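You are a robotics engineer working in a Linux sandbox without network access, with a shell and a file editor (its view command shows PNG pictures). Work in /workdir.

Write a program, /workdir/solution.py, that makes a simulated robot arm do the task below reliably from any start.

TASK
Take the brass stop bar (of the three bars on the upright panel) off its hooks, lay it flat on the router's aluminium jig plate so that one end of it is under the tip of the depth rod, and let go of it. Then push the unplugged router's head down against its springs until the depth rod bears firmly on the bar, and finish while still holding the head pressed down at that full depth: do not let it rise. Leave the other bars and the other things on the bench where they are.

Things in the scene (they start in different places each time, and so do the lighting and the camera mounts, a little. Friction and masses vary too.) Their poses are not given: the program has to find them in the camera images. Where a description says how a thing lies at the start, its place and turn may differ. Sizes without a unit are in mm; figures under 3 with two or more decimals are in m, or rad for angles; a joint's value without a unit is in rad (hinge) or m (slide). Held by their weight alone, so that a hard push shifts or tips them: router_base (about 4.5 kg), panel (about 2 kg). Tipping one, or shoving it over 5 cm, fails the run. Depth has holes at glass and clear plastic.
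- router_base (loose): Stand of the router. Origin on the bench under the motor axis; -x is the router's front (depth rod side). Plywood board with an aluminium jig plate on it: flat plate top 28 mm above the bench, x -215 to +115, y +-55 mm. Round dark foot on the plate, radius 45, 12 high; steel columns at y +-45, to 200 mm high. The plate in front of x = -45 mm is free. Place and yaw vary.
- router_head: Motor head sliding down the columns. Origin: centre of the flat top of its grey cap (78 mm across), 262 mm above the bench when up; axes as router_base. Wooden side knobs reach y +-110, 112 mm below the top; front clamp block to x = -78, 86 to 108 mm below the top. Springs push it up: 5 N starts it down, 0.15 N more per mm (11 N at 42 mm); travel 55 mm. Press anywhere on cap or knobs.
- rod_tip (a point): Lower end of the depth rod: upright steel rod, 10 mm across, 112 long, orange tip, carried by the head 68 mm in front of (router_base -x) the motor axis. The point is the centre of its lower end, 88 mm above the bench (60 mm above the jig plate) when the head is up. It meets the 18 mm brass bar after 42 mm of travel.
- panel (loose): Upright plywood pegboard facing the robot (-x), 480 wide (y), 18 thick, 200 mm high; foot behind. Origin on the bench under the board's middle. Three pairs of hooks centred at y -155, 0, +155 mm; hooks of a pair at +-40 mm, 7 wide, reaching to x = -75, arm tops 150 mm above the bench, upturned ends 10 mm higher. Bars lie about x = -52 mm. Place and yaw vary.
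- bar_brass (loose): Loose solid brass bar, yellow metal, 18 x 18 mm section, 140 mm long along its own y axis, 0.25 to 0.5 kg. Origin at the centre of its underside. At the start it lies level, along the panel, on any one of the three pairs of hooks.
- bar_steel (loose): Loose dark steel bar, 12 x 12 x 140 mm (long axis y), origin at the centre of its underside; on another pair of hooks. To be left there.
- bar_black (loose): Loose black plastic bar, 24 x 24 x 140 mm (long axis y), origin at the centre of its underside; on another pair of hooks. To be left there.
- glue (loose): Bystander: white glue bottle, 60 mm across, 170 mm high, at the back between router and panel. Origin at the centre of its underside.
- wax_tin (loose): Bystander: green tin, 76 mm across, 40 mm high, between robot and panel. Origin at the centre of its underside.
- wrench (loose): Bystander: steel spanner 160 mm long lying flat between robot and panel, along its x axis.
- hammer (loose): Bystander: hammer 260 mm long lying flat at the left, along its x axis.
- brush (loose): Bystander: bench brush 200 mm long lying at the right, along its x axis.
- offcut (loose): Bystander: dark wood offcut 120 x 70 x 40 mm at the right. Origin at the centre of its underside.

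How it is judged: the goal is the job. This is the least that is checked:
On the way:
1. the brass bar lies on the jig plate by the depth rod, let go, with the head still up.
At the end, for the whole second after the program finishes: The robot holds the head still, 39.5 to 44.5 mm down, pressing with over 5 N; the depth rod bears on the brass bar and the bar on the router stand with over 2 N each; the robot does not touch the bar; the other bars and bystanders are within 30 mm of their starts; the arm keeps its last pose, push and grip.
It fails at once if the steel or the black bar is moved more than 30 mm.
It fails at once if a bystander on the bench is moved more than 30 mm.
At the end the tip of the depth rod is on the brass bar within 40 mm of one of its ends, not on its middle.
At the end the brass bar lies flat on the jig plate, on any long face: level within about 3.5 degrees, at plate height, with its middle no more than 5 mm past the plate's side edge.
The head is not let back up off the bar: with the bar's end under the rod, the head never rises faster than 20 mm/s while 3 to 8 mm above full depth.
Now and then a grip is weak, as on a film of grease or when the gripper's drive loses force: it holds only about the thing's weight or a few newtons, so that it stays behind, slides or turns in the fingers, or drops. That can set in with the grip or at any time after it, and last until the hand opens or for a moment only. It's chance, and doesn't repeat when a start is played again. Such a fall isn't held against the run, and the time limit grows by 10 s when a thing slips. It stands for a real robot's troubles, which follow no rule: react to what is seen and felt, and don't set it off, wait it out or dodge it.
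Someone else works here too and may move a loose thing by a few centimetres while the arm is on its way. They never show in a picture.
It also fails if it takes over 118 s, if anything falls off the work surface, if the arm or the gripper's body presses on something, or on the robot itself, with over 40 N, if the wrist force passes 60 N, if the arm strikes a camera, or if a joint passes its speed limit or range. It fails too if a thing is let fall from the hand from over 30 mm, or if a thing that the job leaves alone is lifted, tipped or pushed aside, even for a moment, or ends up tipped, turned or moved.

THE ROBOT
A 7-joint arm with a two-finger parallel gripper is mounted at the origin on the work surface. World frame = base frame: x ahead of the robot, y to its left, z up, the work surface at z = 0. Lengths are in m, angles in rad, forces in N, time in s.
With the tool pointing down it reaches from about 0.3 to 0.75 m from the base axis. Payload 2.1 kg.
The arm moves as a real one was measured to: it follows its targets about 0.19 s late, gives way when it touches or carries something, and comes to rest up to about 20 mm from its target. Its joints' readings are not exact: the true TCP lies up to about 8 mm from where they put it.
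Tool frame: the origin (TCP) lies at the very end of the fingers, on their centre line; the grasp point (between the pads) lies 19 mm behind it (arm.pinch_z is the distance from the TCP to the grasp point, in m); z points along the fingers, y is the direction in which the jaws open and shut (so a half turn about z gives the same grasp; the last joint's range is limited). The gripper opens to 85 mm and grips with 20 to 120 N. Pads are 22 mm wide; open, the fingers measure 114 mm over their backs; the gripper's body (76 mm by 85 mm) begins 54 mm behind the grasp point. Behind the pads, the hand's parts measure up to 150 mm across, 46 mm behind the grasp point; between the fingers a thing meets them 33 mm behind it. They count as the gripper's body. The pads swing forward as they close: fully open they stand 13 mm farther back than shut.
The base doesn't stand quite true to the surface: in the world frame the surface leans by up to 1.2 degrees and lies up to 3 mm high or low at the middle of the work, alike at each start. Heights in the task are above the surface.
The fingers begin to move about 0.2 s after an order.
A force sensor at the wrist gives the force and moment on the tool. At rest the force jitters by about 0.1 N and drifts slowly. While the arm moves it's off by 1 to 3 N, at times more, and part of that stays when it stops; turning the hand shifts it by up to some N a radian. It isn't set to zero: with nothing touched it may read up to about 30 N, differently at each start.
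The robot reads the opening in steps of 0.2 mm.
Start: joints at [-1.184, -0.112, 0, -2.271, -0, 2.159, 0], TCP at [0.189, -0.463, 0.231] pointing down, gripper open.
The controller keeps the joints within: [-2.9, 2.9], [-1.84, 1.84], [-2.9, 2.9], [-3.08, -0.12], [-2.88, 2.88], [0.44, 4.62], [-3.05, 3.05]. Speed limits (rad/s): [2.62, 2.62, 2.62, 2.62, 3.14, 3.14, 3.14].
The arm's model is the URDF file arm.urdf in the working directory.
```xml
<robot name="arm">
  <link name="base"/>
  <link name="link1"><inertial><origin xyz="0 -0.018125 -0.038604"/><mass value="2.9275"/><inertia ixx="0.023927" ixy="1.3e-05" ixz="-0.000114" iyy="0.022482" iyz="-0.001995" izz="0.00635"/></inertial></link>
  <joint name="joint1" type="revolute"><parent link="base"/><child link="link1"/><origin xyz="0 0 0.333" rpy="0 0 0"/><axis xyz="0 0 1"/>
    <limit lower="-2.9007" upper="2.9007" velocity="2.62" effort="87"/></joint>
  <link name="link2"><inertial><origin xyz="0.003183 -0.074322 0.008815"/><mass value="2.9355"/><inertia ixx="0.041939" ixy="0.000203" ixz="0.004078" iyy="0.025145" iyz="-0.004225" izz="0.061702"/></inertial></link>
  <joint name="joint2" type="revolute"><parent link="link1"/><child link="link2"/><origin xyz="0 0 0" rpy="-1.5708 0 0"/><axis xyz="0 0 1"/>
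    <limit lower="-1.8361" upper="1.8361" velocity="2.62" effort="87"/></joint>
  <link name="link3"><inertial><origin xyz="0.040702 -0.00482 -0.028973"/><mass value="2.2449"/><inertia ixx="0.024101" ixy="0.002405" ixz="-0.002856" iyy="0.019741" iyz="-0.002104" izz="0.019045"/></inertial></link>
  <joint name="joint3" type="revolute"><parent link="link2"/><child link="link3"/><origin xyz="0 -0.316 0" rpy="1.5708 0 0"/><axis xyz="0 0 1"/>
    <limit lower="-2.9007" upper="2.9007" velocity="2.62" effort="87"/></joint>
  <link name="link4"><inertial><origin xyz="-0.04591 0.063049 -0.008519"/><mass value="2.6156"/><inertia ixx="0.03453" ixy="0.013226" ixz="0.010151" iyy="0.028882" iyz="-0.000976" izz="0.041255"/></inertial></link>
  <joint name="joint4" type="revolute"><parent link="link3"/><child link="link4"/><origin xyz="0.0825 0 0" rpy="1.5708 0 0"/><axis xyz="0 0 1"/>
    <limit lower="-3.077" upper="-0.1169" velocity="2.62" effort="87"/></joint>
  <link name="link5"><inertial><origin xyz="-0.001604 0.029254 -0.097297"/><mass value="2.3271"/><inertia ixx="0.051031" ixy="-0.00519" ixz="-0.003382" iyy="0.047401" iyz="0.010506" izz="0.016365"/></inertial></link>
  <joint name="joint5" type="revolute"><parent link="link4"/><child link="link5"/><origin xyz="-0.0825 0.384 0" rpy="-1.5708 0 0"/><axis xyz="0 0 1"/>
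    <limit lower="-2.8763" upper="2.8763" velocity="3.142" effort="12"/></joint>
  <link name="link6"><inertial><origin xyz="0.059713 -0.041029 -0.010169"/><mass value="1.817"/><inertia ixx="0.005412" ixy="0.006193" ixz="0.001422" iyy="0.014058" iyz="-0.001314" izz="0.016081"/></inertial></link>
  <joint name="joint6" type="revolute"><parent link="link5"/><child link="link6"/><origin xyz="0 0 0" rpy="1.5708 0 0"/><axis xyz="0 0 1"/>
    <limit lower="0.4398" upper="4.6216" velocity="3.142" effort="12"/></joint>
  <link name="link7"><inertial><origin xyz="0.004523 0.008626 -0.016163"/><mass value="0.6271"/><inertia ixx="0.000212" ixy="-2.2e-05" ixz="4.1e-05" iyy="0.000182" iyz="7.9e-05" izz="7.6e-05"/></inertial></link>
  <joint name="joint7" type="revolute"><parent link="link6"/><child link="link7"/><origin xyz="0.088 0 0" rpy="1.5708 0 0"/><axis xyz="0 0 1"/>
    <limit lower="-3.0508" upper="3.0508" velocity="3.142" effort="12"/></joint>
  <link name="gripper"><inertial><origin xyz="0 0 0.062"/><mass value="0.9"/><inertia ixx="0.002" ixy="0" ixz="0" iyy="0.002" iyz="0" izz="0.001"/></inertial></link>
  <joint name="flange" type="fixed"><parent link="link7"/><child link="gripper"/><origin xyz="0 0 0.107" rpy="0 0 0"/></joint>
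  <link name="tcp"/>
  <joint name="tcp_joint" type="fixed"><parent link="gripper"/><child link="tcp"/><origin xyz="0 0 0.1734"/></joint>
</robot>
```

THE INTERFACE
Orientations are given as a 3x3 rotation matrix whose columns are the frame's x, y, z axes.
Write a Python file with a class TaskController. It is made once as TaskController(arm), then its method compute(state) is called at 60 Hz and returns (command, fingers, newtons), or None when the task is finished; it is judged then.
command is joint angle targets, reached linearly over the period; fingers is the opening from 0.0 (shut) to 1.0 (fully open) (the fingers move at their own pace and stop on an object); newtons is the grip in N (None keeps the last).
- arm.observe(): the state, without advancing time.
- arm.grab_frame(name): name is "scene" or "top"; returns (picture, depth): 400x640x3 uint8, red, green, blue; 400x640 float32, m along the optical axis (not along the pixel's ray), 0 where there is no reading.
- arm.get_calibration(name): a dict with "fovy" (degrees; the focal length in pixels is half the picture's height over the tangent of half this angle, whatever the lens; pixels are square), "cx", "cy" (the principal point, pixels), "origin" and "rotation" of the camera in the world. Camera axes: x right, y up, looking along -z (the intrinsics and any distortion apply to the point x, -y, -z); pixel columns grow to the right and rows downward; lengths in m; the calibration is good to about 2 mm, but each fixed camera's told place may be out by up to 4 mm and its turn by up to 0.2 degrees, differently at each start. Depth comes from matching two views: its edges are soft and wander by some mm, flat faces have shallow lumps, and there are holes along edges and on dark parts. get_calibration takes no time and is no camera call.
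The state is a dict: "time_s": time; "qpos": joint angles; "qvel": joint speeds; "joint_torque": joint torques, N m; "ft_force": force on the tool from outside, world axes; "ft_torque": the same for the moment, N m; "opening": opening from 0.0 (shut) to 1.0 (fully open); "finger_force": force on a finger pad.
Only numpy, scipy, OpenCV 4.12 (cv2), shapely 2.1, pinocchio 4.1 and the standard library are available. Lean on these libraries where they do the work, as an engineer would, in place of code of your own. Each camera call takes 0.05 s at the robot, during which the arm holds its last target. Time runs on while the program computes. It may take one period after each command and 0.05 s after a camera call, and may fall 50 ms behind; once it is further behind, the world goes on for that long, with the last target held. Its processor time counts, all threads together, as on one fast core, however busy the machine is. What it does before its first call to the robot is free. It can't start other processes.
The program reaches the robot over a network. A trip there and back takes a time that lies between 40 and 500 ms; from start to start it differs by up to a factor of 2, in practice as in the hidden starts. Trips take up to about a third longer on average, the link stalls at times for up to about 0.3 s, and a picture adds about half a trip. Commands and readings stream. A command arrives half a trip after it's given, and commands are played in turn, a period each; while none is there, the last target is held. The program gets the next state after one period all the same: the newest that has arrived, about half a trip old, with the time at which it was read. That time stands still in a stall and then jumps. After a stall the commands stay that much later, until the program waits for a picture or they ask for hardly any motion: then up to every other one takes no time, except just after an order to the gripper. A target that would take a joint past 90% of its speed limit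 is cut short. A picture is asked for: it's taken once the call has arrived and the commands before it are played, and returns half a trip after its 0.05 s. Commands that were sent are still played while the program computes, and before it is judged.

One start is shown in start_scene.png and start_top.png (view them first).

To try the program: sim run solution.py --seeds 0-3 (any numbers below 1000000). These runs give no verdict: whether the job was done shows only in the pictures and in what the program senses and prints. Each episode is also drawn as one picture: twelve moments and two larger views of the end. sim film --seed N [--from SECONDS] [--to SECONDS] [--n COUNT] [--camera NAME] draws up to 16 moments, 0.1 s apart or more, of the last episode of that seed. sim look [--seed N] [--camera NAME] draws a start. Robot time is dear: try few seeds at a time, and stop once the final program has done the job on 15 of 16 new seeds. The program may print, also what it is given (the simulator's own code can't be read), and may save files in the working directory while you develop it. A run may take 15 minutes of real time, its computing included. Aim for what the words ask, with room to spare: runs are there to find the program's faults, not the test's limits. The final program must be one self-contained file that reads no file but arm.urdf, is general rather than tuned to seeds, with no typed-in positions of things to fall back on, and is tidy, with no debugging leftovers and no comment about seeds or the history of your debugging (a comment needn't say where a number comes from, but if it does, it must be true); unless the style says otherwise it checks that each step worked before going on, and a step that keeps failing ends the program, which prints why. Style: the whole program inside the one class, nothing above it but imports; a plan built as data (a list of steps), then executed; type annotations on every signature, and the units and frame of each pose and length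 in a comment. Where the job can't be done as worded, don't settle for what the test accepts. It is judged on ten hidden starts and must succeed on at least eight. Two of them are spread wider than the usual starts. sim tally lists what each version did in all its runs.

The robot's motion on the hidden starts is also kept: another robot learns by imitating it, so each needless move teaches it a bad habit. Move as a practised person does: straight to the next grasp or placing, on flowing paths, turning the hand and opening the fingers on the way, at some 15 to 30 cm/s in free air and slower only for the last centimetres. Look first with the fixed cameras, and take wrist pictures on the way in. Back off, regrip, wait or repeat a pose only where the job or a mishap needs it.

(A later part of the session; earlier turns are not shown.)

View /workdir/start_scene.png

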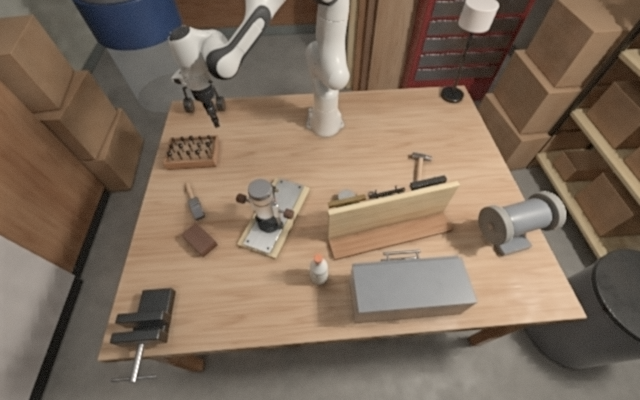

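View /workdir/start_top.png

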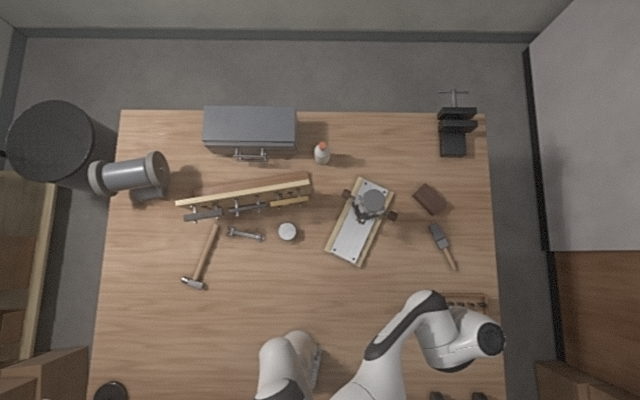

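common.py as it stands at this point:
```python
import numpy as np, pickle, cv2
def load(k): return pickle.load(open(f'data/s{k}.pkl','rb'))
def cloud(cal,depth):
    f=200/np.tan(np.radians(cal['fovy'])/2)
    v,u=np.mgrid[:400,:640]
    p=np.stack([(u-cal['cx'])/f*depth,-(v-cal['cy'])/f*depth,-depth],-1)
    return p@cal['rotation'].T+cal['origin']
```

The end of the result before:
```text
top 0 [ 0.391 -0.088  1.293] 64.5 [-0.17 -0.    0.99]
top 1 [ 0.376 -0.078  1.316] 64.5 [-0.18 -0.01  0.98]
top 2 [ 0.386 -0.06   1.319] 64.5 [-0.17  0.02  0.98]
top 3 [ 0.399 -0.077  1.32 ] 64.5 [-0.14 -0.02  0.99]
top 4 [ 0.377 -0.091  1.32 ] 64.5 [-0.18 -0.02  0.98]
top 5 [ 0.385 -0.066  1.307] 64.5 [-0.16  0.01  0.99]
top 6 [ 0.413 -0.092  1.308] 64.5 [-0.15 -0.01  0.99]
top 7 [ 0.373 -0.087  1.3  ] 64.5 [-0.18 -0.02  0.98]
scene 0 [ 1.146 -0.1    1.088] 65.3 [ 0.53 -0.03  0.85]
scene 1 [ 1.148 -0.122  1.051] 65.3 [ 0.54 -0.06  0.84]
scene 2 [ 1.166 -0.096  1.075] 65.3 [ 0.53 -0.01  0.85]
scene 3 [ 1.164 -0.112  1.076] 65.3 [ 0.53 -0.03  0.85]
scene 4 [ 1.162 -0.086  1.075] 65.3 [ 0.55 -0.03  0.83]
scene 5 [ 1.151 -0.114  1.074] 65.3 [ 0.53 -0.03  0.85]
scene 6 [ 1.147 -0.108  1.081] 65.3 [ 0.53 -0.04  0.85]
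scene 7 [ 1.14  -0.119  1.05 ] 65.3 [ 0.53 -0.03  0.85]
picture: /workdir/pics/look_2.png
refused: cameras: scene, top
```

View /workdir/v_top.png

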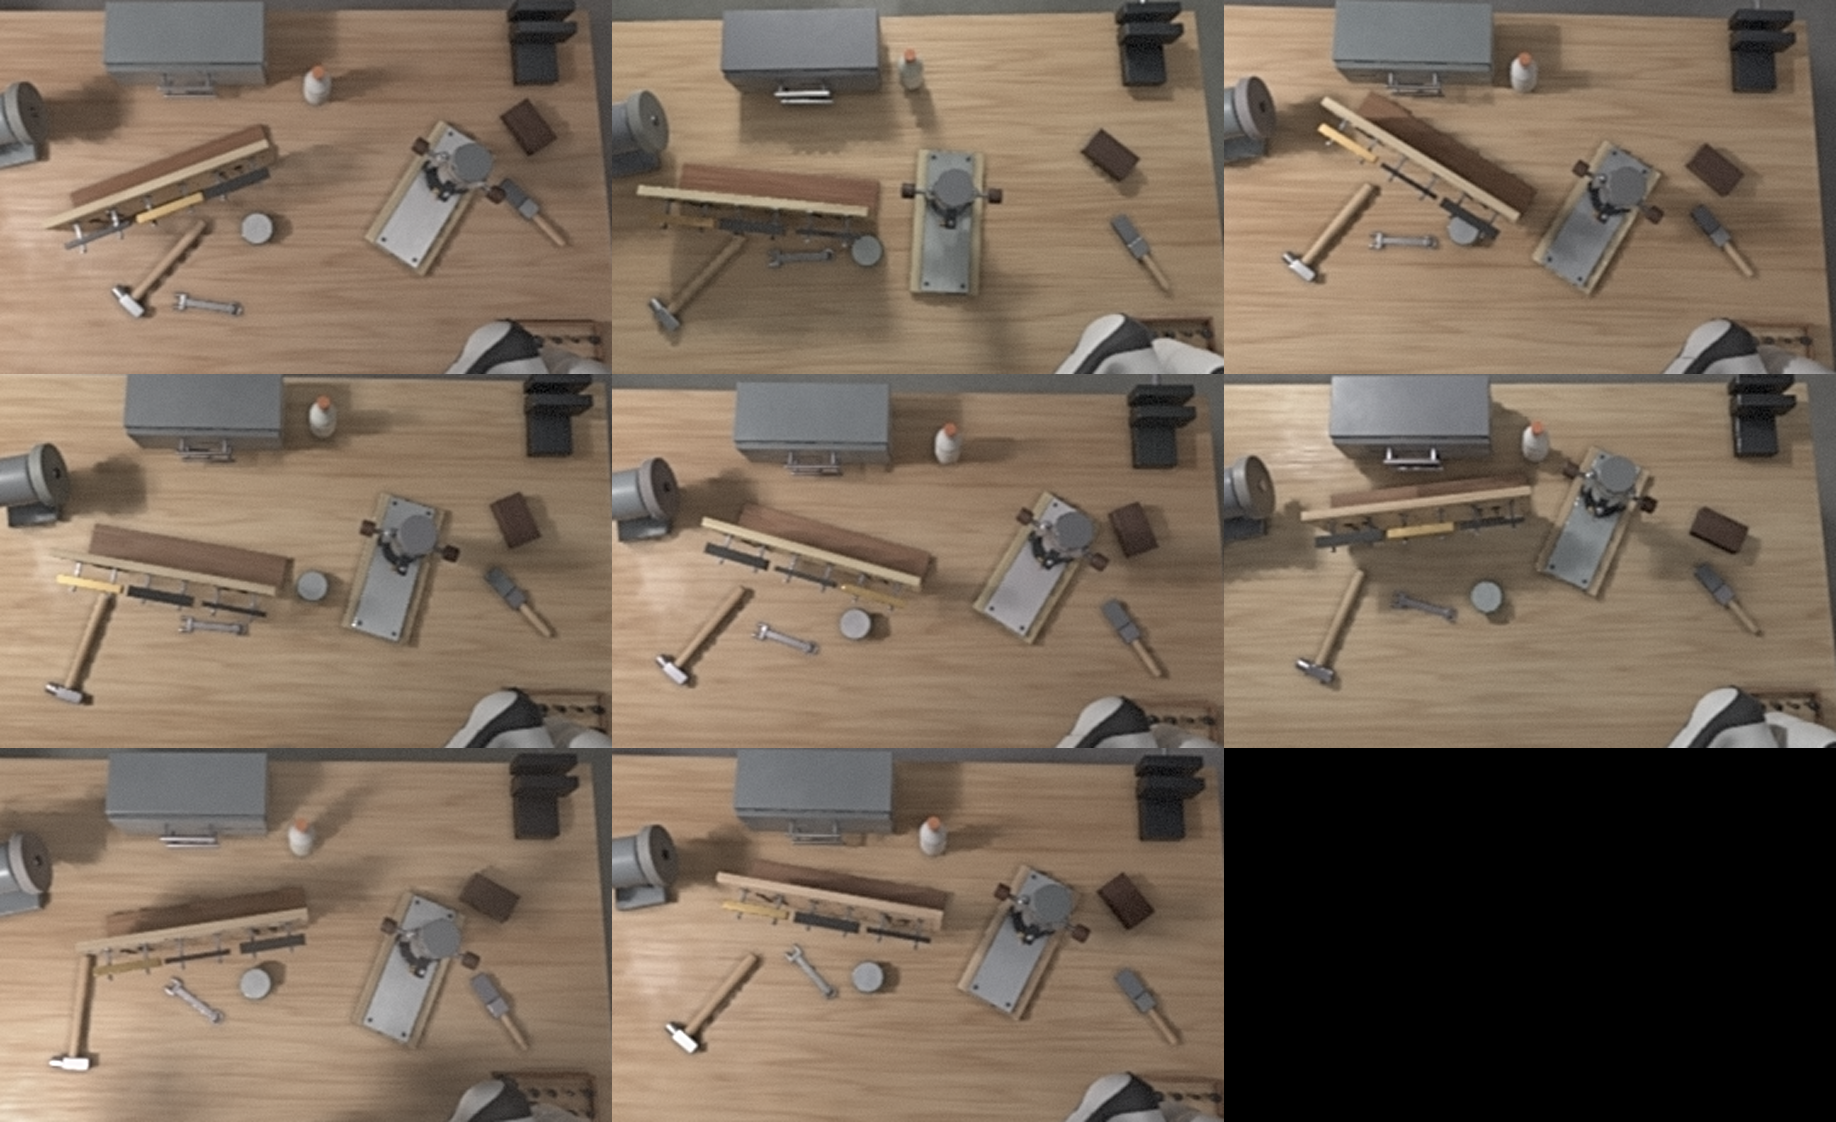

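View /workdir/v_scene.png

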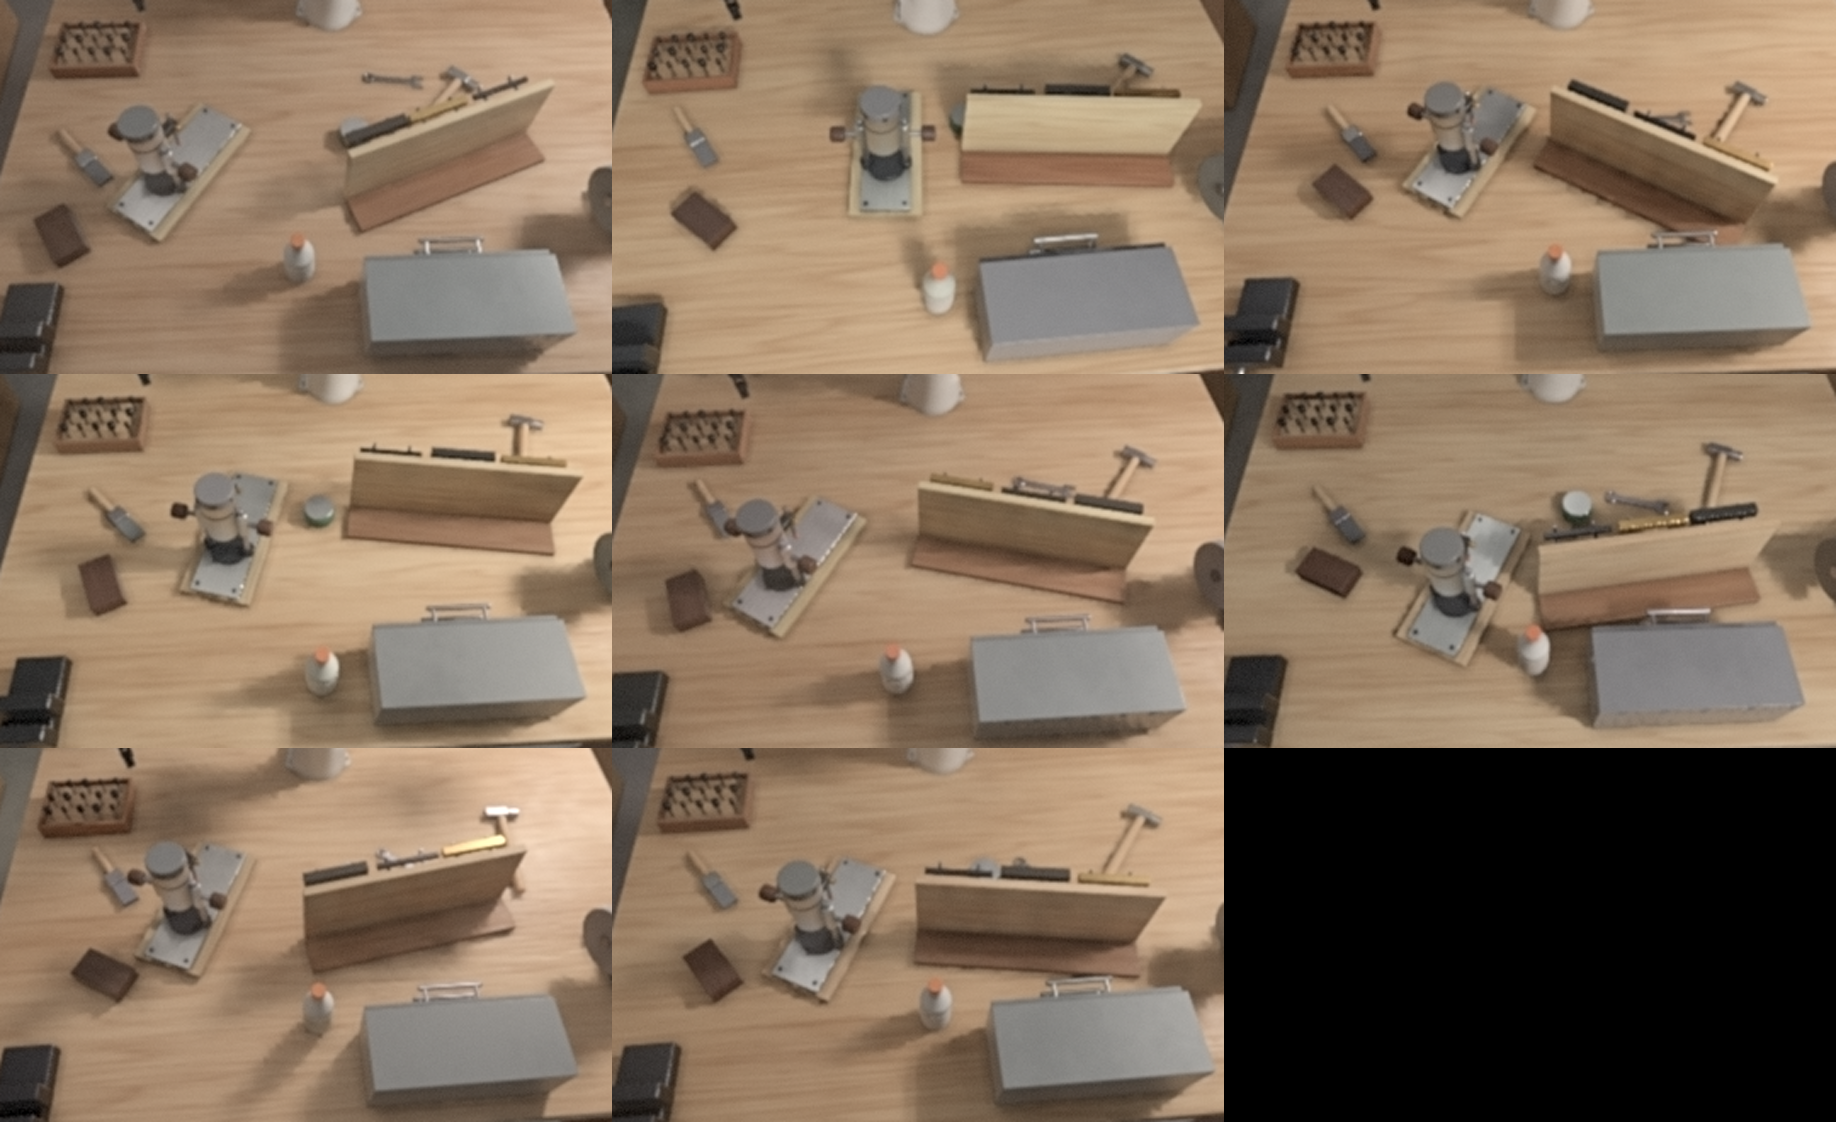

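```bash
cd /workdir; cat >> common.py <<'E'
def plane(P,dp):
    m=(dp>0)&(P[...,0]>.2)&(P[...,0]<.85)&(abs(P[...,1])<.55)&(abs(P[...,2])<.03)
    p=P[m][::5]; A=np.c_[p[:,:2],np.ones(len(p))]; k=np.ones(len(p),bool)
    for t in(.012,.007,.004,.004,.004):
        c=np.linalg.lstsq(A[k],p[k,2],rcond=None)[0]; k=abs(A@c-p[:,2])<t
    return c,(A@c-p[:,2])[k].std()
def level(c):
    n=np.array([-c[0],-c[1],1]);n/=np.linalg.norm(n);x=np.array([1,0,0])-n[0]*n;x/=np.linalg.norm(x)
    return np.c_[x,np.cross(n,x),n],np.array([0,0,c[2]])
E
python3 - <<'E'
from common import *
rows=[]
for k in range(8):
  d=load(k); row=[]
  for n in ('top','scene'):
    for im,dp in d[n][:2]:
      P=cloud(d[n+'_cal'],dp); c,s=plane(P,dp); R,o=level(c); B=(P-o)@R
      m=(dp>0)&(abs(B[...,2]-.262)<.012)&(B[...,0]>.35)&(B[...,0]<.8)&(abs(B[...,1]+.2)<.2)
      print(k,n,(c*1000).round(1),round(s*1000,2),m.sum(),(B[m].mean(0)*1000).round(1),np.median(B[m][:,2]).round(4))
    if k<2:
      z=cv2.applyColorMap(np.clip((B[...,2]+.01)/.04*255,0,255).astype('u1'),cv2.COLORMAP_TURBO); z[dp==0]=0
      row.append(cv2.resize(z,None,fx=1.4,fy=1.4))
  if row: rows.append(np.hstack(row))
cv2.imwrite('v.png',np.vstack(rows))
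E
```

View /workdir/v.png

```text
0 top [-8.1  7.9  6.7] 2.06 192 [ 546.6 -383.3  260.5] 0.2612
0 top [-8.   8.   6.6] 2.12 167 [ 546.5 -383.8  260.5] 0.2614
0 scene [-12.3   8.   19.5] 1.98 198 [ 549.9 -382.4  259.4] 0.26
0 scene [-12.6   8.3  19.7] 2.0 208 [ 550.4 -382.4  259.5] 0.2603
1 top [-9.6  9.9  5.3] 2.1 324 [ 497.5 -134.3  262.1] 0.2625
1 top [-10.3   9.9   5.4] 2.1 310 [ 496.8 -133.1  262.2] 0.2628
1 scene [-8.1  8.5  4.7] 1.99 321 [ 508.7 -134.9  260.6] 0.2615
1 scene [-7.9  8.2  4.4] 1.99 318 [ 509.6 -134.7  260.2] 0.261
2 top [-6.2  6.1  9.7] 2.09 316 [ 507.9 -264.7  259.1] 0.2594
2 top [-6.   6.   9.8] 2.08 310 [ 507.1 -264.4  259.4] 0.2598
2 scene [-7.8  9.5  2.1] 2.01 313 [ 510.2 -257.7  260.2] 0.2611
2 scene [-8.3 10.1  2.5] 2.0 325 [ 509.4 -258.5  260.6] 0.2613
3 top [-8.5  3.4 11.4] 2.08 335 [ 541.5 -269.4  260.2] 0.2608
3 top [-8.4  4.2 11.4] 2.12 324 [ 540.6 -268.3  260.3] 0.2608
3 scene [-8.8  4.7  8. ] 1.99 343 [ 550.  -266.6  258.8] 0.2594
3 scene [-7.7  4.8  7.1] 2.0 337 [ 551.3 -266.6  259.5] 0.2602
4 top [-10.5   5.2   2.7] 2.11 328 [ 563.3 -368.1  260.9] 0.2618
4 top [-9.7  5.6  2.2] 2.09 325 [ 564.1 -367.7  261.2] 0.2617
4 scene [-10.    7.    8.3] 2.01 346 [ 573.  -365.9  261.1] 0.2618
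4 scene [-10.3   7.8   8.7] 2.0 369 [ 572.4 -364.3  261.3] 0.2622
5 top [-6.8  6.3  7.8] 2.08 308 [ 662.6 -245.3  260.6] 0.2612
5 top [-7.4  6.   8.1] 2.09 289 [ 664.1 -244.   259.9] 0.2602
5 scene [-10.3   5.4   6.8] 2.01 424 [ 671.8 -247.7  261.7] 0.2624
5 scene [-10.3   5.5   6.9] 2.02 424 [ 672.6 -246.8  261.3] 0.262
6 top [-7.5  2.2 13.4] 2.06 319 [ 502.6 -340.7  258.5] 0.259
6 top [-7.6  2.5 13.4] 2.08 332 [ 501.7 -339.8  259.2] 0.2595
6 scene [-7.8  4.9 11.6] 2.0 328 [ 517.3 -334.6  258.5] 0.2589
6 scene [-7.5  5.1 11.4] 2.0 326 [ 517.3 -335.3  258.5] 0.2586
7 top [-6.   4.8  4.8] 2.09 351 [ 564.5 -315.   260. ] 0.2605
7 top [-5.6  4.5  4.7] 2.06 365 [ 563.6 -315.9  260.5] 0.2608
7 scene [-11.4   6.1   7.5] 2.04 365 [ 569.5 -310.4  260.6] 0.2616
7 scene [-10.1   6.2   6.8] 2.01 387 [ 569.9 -309.9  261.1] 0.2619
```

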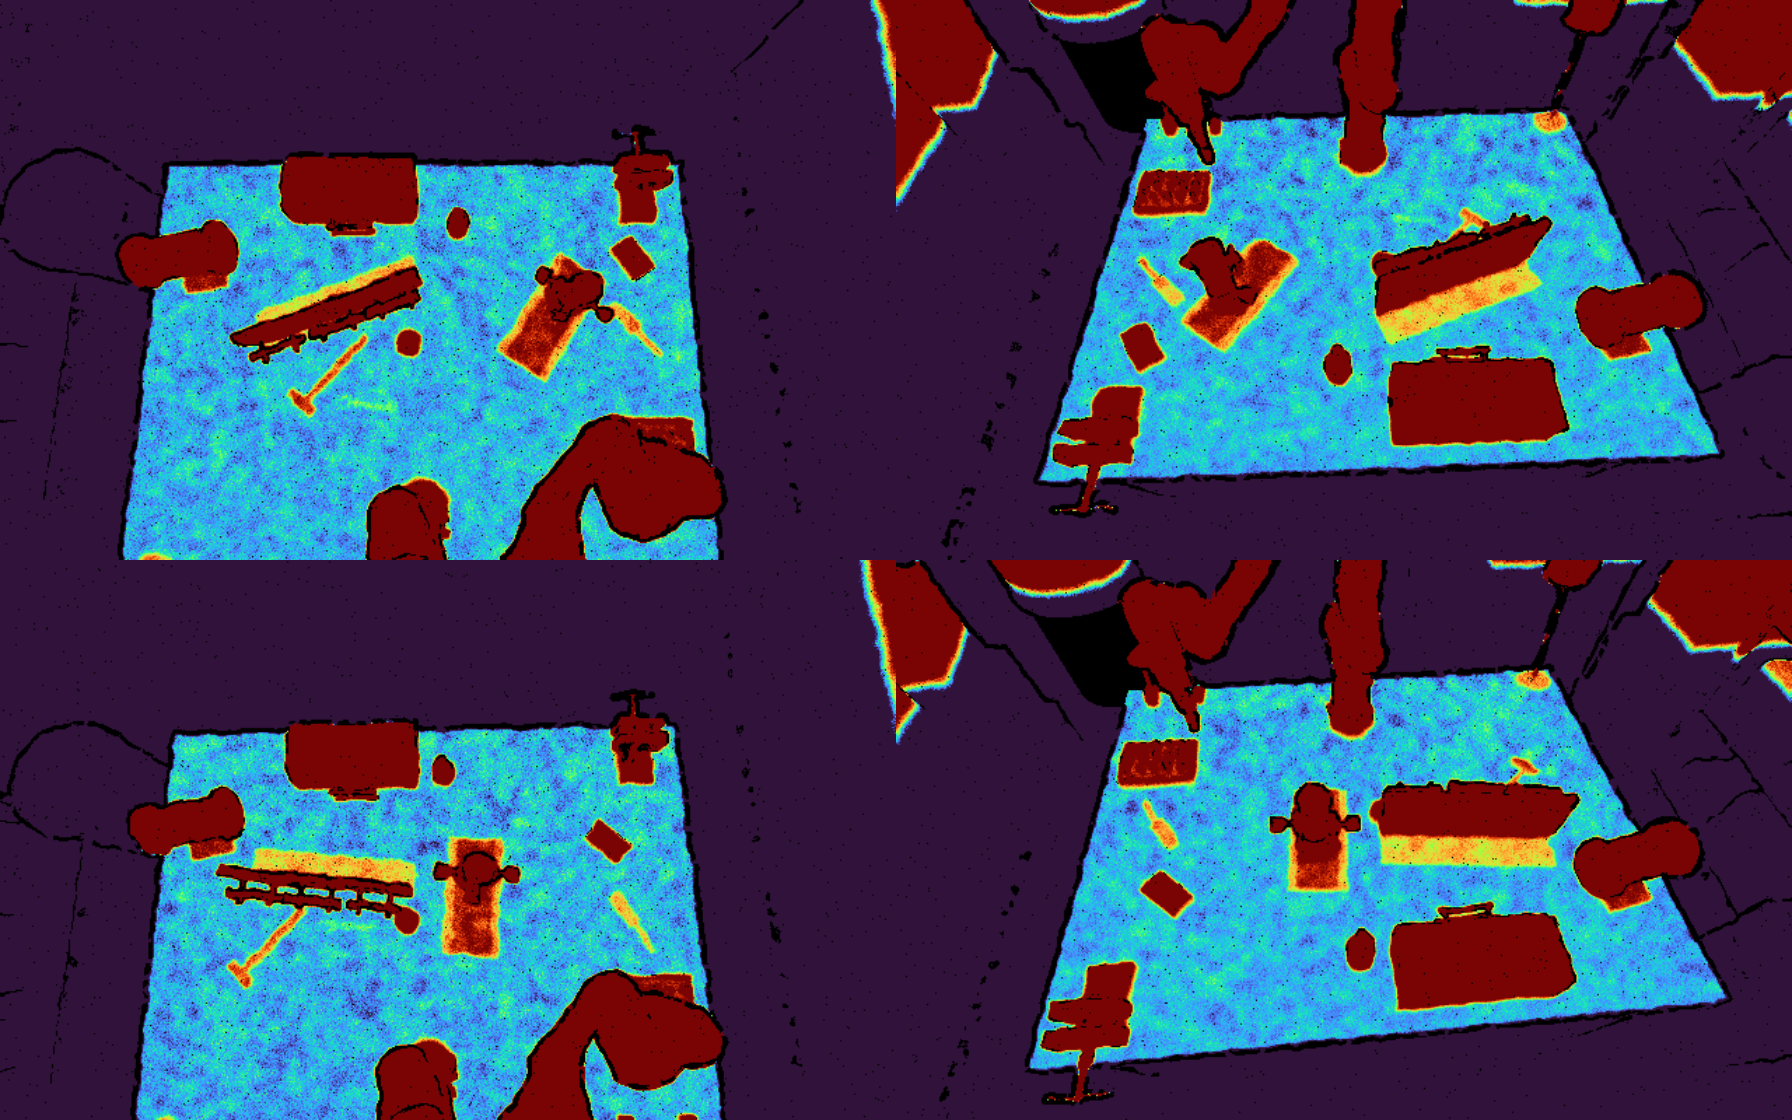

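```bash
cd /workdir; cat > ident.py <<'E'
import numpy as np, pickle, pinocchio as pin, os
from scipy.spatial.transform import Rotation as Ro
def ori(yaw,roll=0,pitch=0): return Ro.from_euler('ZYX',[yaw,pitch,np.pi+roll]).as_matrix()
class TaskController:
    def __init__(s, arm):
        s.m=pin.buildModelFromUrdf('arm.urdf'); s.d=s.m.createData(); s.f=s.m.getFrameId('tcp')
        s.arm=arm; s.q=np.array([-1.184,-0.112,0,-2.271,0,2.159,0]); s.log=[]; s.pics=[]; s.g=s.run(); s.w=1
    def fk(s,q):
        pin.framesForwardKinematics(s.m,s.d,q); T=s.d.oMf[s.f]; return T.translation.copy(),T.rotation.copy()
    def ik(s,q,p,R):
        for _ in range(3):
            a,b=s.fk(q); J=pin.computeFrameJacobian(s.m,s.d,q,s.f,pin.LOCAL_WORLD_ALIGNED)
            e=np.r_[p-a,pin.log3(R@b.T)]; Ji=np.linalg.pinv(J); n=np.zeros(7); n[2]=-.02*q[2]
            q=q+Ji@e+n-Ji@J@n
        return q
    def move(s,p,R,T,dw):
        p0,R0=s.fk(s.q); w=pin.log3(R@R0.T); N=int(T*60); p=np.array(p)
        for i in range(1,N+1):
            u=i/N; u=u**3*(10-15*u+6*u*u); s.q=s.ik(s.q,p0+u*(p-p0),pin.exp3(w*u)@R0); yield
        for i in range(int(dw*60)): yield
    def pic(s):
        s.pics.append((s.st,len(s.log),s.arm.grab_frame('scene'),s.arm.grab_frame('top'),s.arm.observe()))
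    def run(s):
        print(s.fk(s.q)); s.pic()
        s.w=.5
        yield from s.move([.35,-.15,.33],ori(-1.2),1.5,0)
        yield from s.move([.46,.15,.26],ori(-1.57,.35),1.8,1); s.pic()
        yield from s.move([.48,.15,.235],ori(-1.57,.35),1,1)
        yield from s.move([.48,.16,.235],ori(-1.57,.35),1,.7)
        yield from s.move([.48,.15,.235],ori(-1.57,.35),1,.7)
        yield from s.move([.44,.30,.27],ori(-1.3,.35),1.2,1); s.pic()
        s.w=.21
        yield from s.move([.38,-.2,.16],ori(-.4,0,-.14),2.5,1); s.pic()
        yield from s.move([.38,-.2,.10],ori(-.4,0,-.14),1,1)
        yield from s.move([.40,-.2,.10],ori(-.4,0,-.14),2,1)
        yield from s.move([.40,-.18,.10],ori(-.4,0,-.14),2,1); s.pic()
        s.w=0
        yield from s.move([.40,-.18,.32],ori(-.4),1.2,0)
        yield from s.move([.54,-.27,.31],ori(-.4),1.2,1); s.pic()
        k=0
        while os.path.exists(f'data/i{k}.pkl'): k+=1
        pickle.dump(dict(log=s.log,pics=s.pics,cal={n:s.arm.get_calibration(n) for n in('top','scene')}),open(f'data/i{k}.pkl','wb'))
    def compute(s, st):
        s.st=st
        try: next(s.g)
        except StopIteration: return None
        s.log.append((st,s.q.copy(),s.w)); return s.q,s.w,60
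E
sim run ident.py --seeds 3-3
python3 - <<'E'
from common import *
d=pickle.load(open('data/i0.pkl','rb'))
rows=[]
for st,n,sc,tp,st2 in d['pics'][1:]:
    im,dp=sc; P=cloud(d['cal']['scene'],dp)
    z=cv2.applyColorMap(np.clip((P[...,2]+.02)/.5*255,0,255).astype('u1'),cv2.COLORMAP_TURBO); z[dp==0]=0
    sl=(slice(70,250),slice(220,460))
    rows.append(np.hstack([cv2.resize(a,None,fx=2,fy=2,interpolation=cv2.INTER_CUBIC) for a in(im[sl][...,::-1],z[sl],tp[0][140:320,180:420,::-1])]))
cv2.imwrite('v.png',np.vstack(rows))
E
python3 -c "import matplotlib"
```

View /workdir/v.png

```text
seed 3: ran (33.17 s, 0.07 s of it while the program computed)
  peaks (forces smoothed over 0.04 s; joint_speed as a share of its limit): {'wrist_N': 9.19, 'joint_speed': 0.5}; upsets: ['router_base was moved 25 mm at 16.4 s']
  printed:
    (array([ 0.18858008, -0.46297263,  0.23140665]), array([[ 3.77224123e-01, -9.26122001e-01,  6.76104407e-06],
           [-9.26122001e-01, -3.77224123e-01,  2.75388009e-06],
           [-1.93178806e-14, -7.30038167e-06, -1.00000000e+00]]))
seed 3 drawn, picture: /workdir/pics/film_9_3.png
1 run
Traceback (most recent call last):
  File "<string>", line 1, in <module>
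    import matplotlib
ModuleNotFoundError: No module named 'matplotlib'
```

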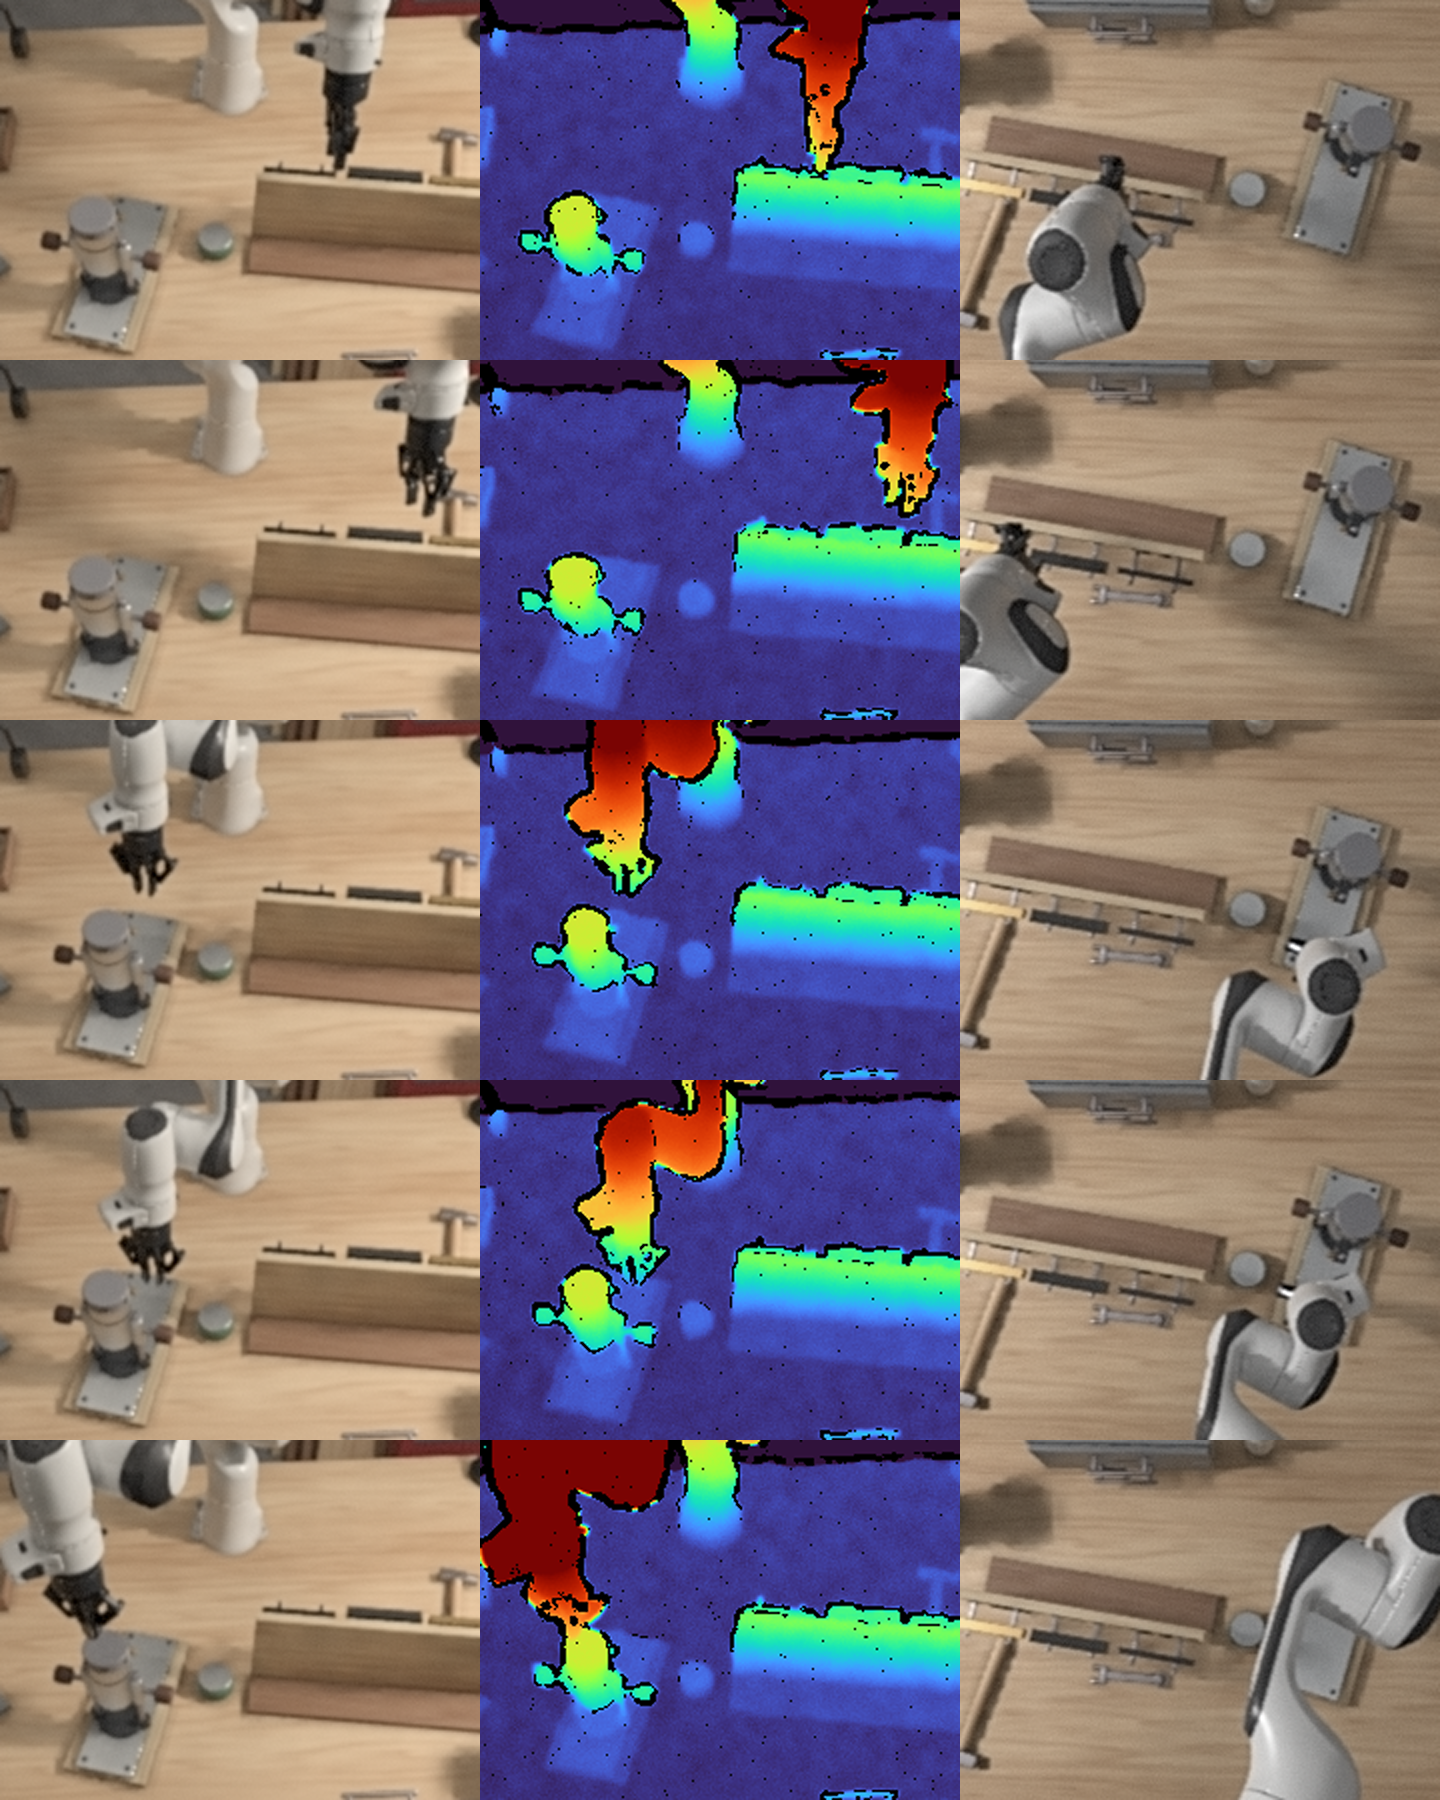

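```bash
cd /workdir; cat >> common.py <<'E'
import pinocchio as pin
M=pin.buildModelFromUrdf('arm.urdf'); D=M.createData(); F=M.getFrameId('tcp')
def fk(q):
    pin.framesForwardKinematics(M,D,np.array(q)); T=D.oMf[F]; return T.translation.copy(),T.rotation.copy()
def jac(q): return pin.computeFrameJacobian(M,D,np.array(q),F,pin.LOCAL_WORLD_ALIGNED).copy()
def plot(panels,fn='v.png',W=1700,H=200):
    out=[]; cols=[(0,0,220),(0,150,0),(220,0,0),(0,150,200),(180,0,180),(160,160,0),(0,0,0)]
    t0=min(p[1].min() for p in panels); t1=max(p[1].max() for p in panels)
    for name,t,Y in panels:
        Y=np.array(Y,float).reshape(len(t),-1); im=np.full((H,W,3),255,'u1'); lo,hi=np.nanmin(Y),np.nanmax(Y)+1e-9
        X=lambda t:60+(t-t0)/(t1-t0)*(W-70); Yy=lambda y:H-15-(y-lo)/(hi-lo)*(H-30)
        for s in np.arange(np.ceil(t0),t1): cv2.line(im,(int(X(s)),0),(int(X(s)),H),(225,)*3); cv2.putText(im,str(int(s)),(int(X(s)),H-2),0,.35,(0,0,0))
        for y in np.linspace(lo,hi,5): cv2.putText(im,'%.3g'%y,(0,int(Yy(y))),0,.4,(0,0,0)); cv2.line(im,(55,int(Yy(y))),(W,int(Yy(y))),(235,)*3)
        if lo<0<hi: cv2.line(im,(55,int(Yy(0))),(W,int(Yy(0))),(130,)*3)
        for j in range(Y.shape[1]): cv2.polylines(im,[np.c_[X(t),Yy(Y[:,j])].astype('i4')],False,cols[j%7],1,cv2.LINE_AA)
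        cv2.putText(im,name,(70,14),0,.5,(0,0,0)); im[-1]=0; out.append(im)
    cv2.imwrite(fn,np.vstack(out))
E
python3 - <<'E'
from common import *
np.set_printoptions(suppress=True,precision=1,linewidth=160)
d=pickle.load(open('data/i0.pkl','rb')); L=d['log']
g=lambda k:np.array([l[0][k] for l in L]); t=g('time_s'); q=g('qpos'); c=np.array([l[1] for l in L])
p=np.array([fk(x)[0] for x in q]); pc=np.array([fk(x)[0] for x in c])
print(p[np.searchsorted(t,16.4)]*1000, np.unique(np.diff(t).round(3),return_counts=True))
for st,n,_,_,st2 in d['pics']: print(st['time_s'],st2['time_s'],L[n][0]['time_s'] if n<len(L) else 0)
tau=g('joint_torque')-np.array([pin.computeGeneralizedGravity(M,D,x).copy() for x in q])
plot([('p',t,np.c_[p,pc]),('perr',t,np.clip((pc-p)*1000,-25,25)),('qerr',t,np.clip((c-q)*1000,-50,50)),('tau-g',t,tau),('F',t,g('ft_force')-g('ft_force')[0]),('T',t,g('ft_torque')-g('ft_torque')[0]),('open',t,np.c_[g('opening'),[l[2] for l in L]])],H=230)
mv=np.r_[0,np.abs(np.diff(c,axis=0)).max(1)]>1e-6
for i in range(1,len(t)):
    if mv[i] and not mv[i-1] or i==len(t)-1: print(round(t[i],1),(c-q)[i-1]*1000,(pc-p)[i-1]*1000,tau[i-1])
E
```

View /workdir/v.png

```text
[394.4 -88.2 185.1] (array([0. , 0. , 0. , 0. , 0. , 0. , 0.1, 0.1, 0.1, 0.1, 0.7, 0.8, 0.8, 0.9]), array([  66,  198, 1156,   99,   44,   23,   11,    3,    1,    1,    1,    1,    2,    1]))
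0.0 0.7083 0.0
5.0167 5.85 5.0167
13.4667 14.3 13.4667
17.8 18.6583 17.8
26.6667 27.475 26.6667
30.8583 31.675 0
0.7 [ 0.  -5.4  0.  -0.4 -0.  -0.1  0. ] [ 0.1 -0.3  2.5] [ 0.1 -0.5  0.2  0.5  0.   0.1 -0. ]
5.0 [ 17.9  11.3 -17.   16.1 -26.7  11.2  37.7] [7.7 3.4 6.2] [ 0.6 -0.4 -1.2  2.2 -0.8  0.9  0.5]
7.9 [ 17.6   8.1 -16.4  15.2 -26.4  11.   37.7] [7.9 3.2 6. ] [ 0.6 -0.6 -1.   2.1 -0.8  0.9  0.5]
9.6 [ 18.    9.9 -16.2  18.4 -26.3   4.2  37.8] [7.6 3.1 5.5] [ 0.6 -0.5 -1.   2.2 -0.8  0.7  0.5]
11.2 [ 14.5  -0.9 -15.3   7.2 -21.1   6.9  17.1] [4.9 1.1 5.5] [ 0.4 -0.8 -0.9  1.5 -0.8  0.6  0.1]
13.5 [ 17.7   6.2 -13.9  26.6   8.5 -29.3   8.4] [1.4 3.5 5.9] [ 0.5 -0.6 -1.   2.2  0.5 -0.5  0.2]
17.8 [-25.   10.   22.2  13.7  22.3   9.8 -33.8] [ 6.3 -5.   3.6] [-1.2 -0.2  0.9  1.9  0.7  0.8 -0.5]
20.7 [-24.6  -6.7  21.7  -5.   22.   16.8 -34.3] [ 2.3 -2.8  3.1] [-1.2 -0.7  0.9  0.7  0.7  0.8 -0.5]
23.7 [-17.6   9.   18.9  14.1  16.6   6.  -11.6] [ 6.8 -2.8  2.2] [-0.8 -0.1  0.8  1.8  0.6  0.6 -0.1]
26.7 [  7.6 -13.7   2.9 -11.7   2.6  10.9  27.3] [1.5 4.3 2.8] [ 0.7 -0.7  0.5 -0.   0.3  0.4  0.5]
30.8 [-10.8   6.8   6.3  29.5  -6.5 -33.9 -11.1] [-1.9 -3.8  7. ] [-1.1 -0.9 -0.3  2.  -0.4 -0.7 -0.3]
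```

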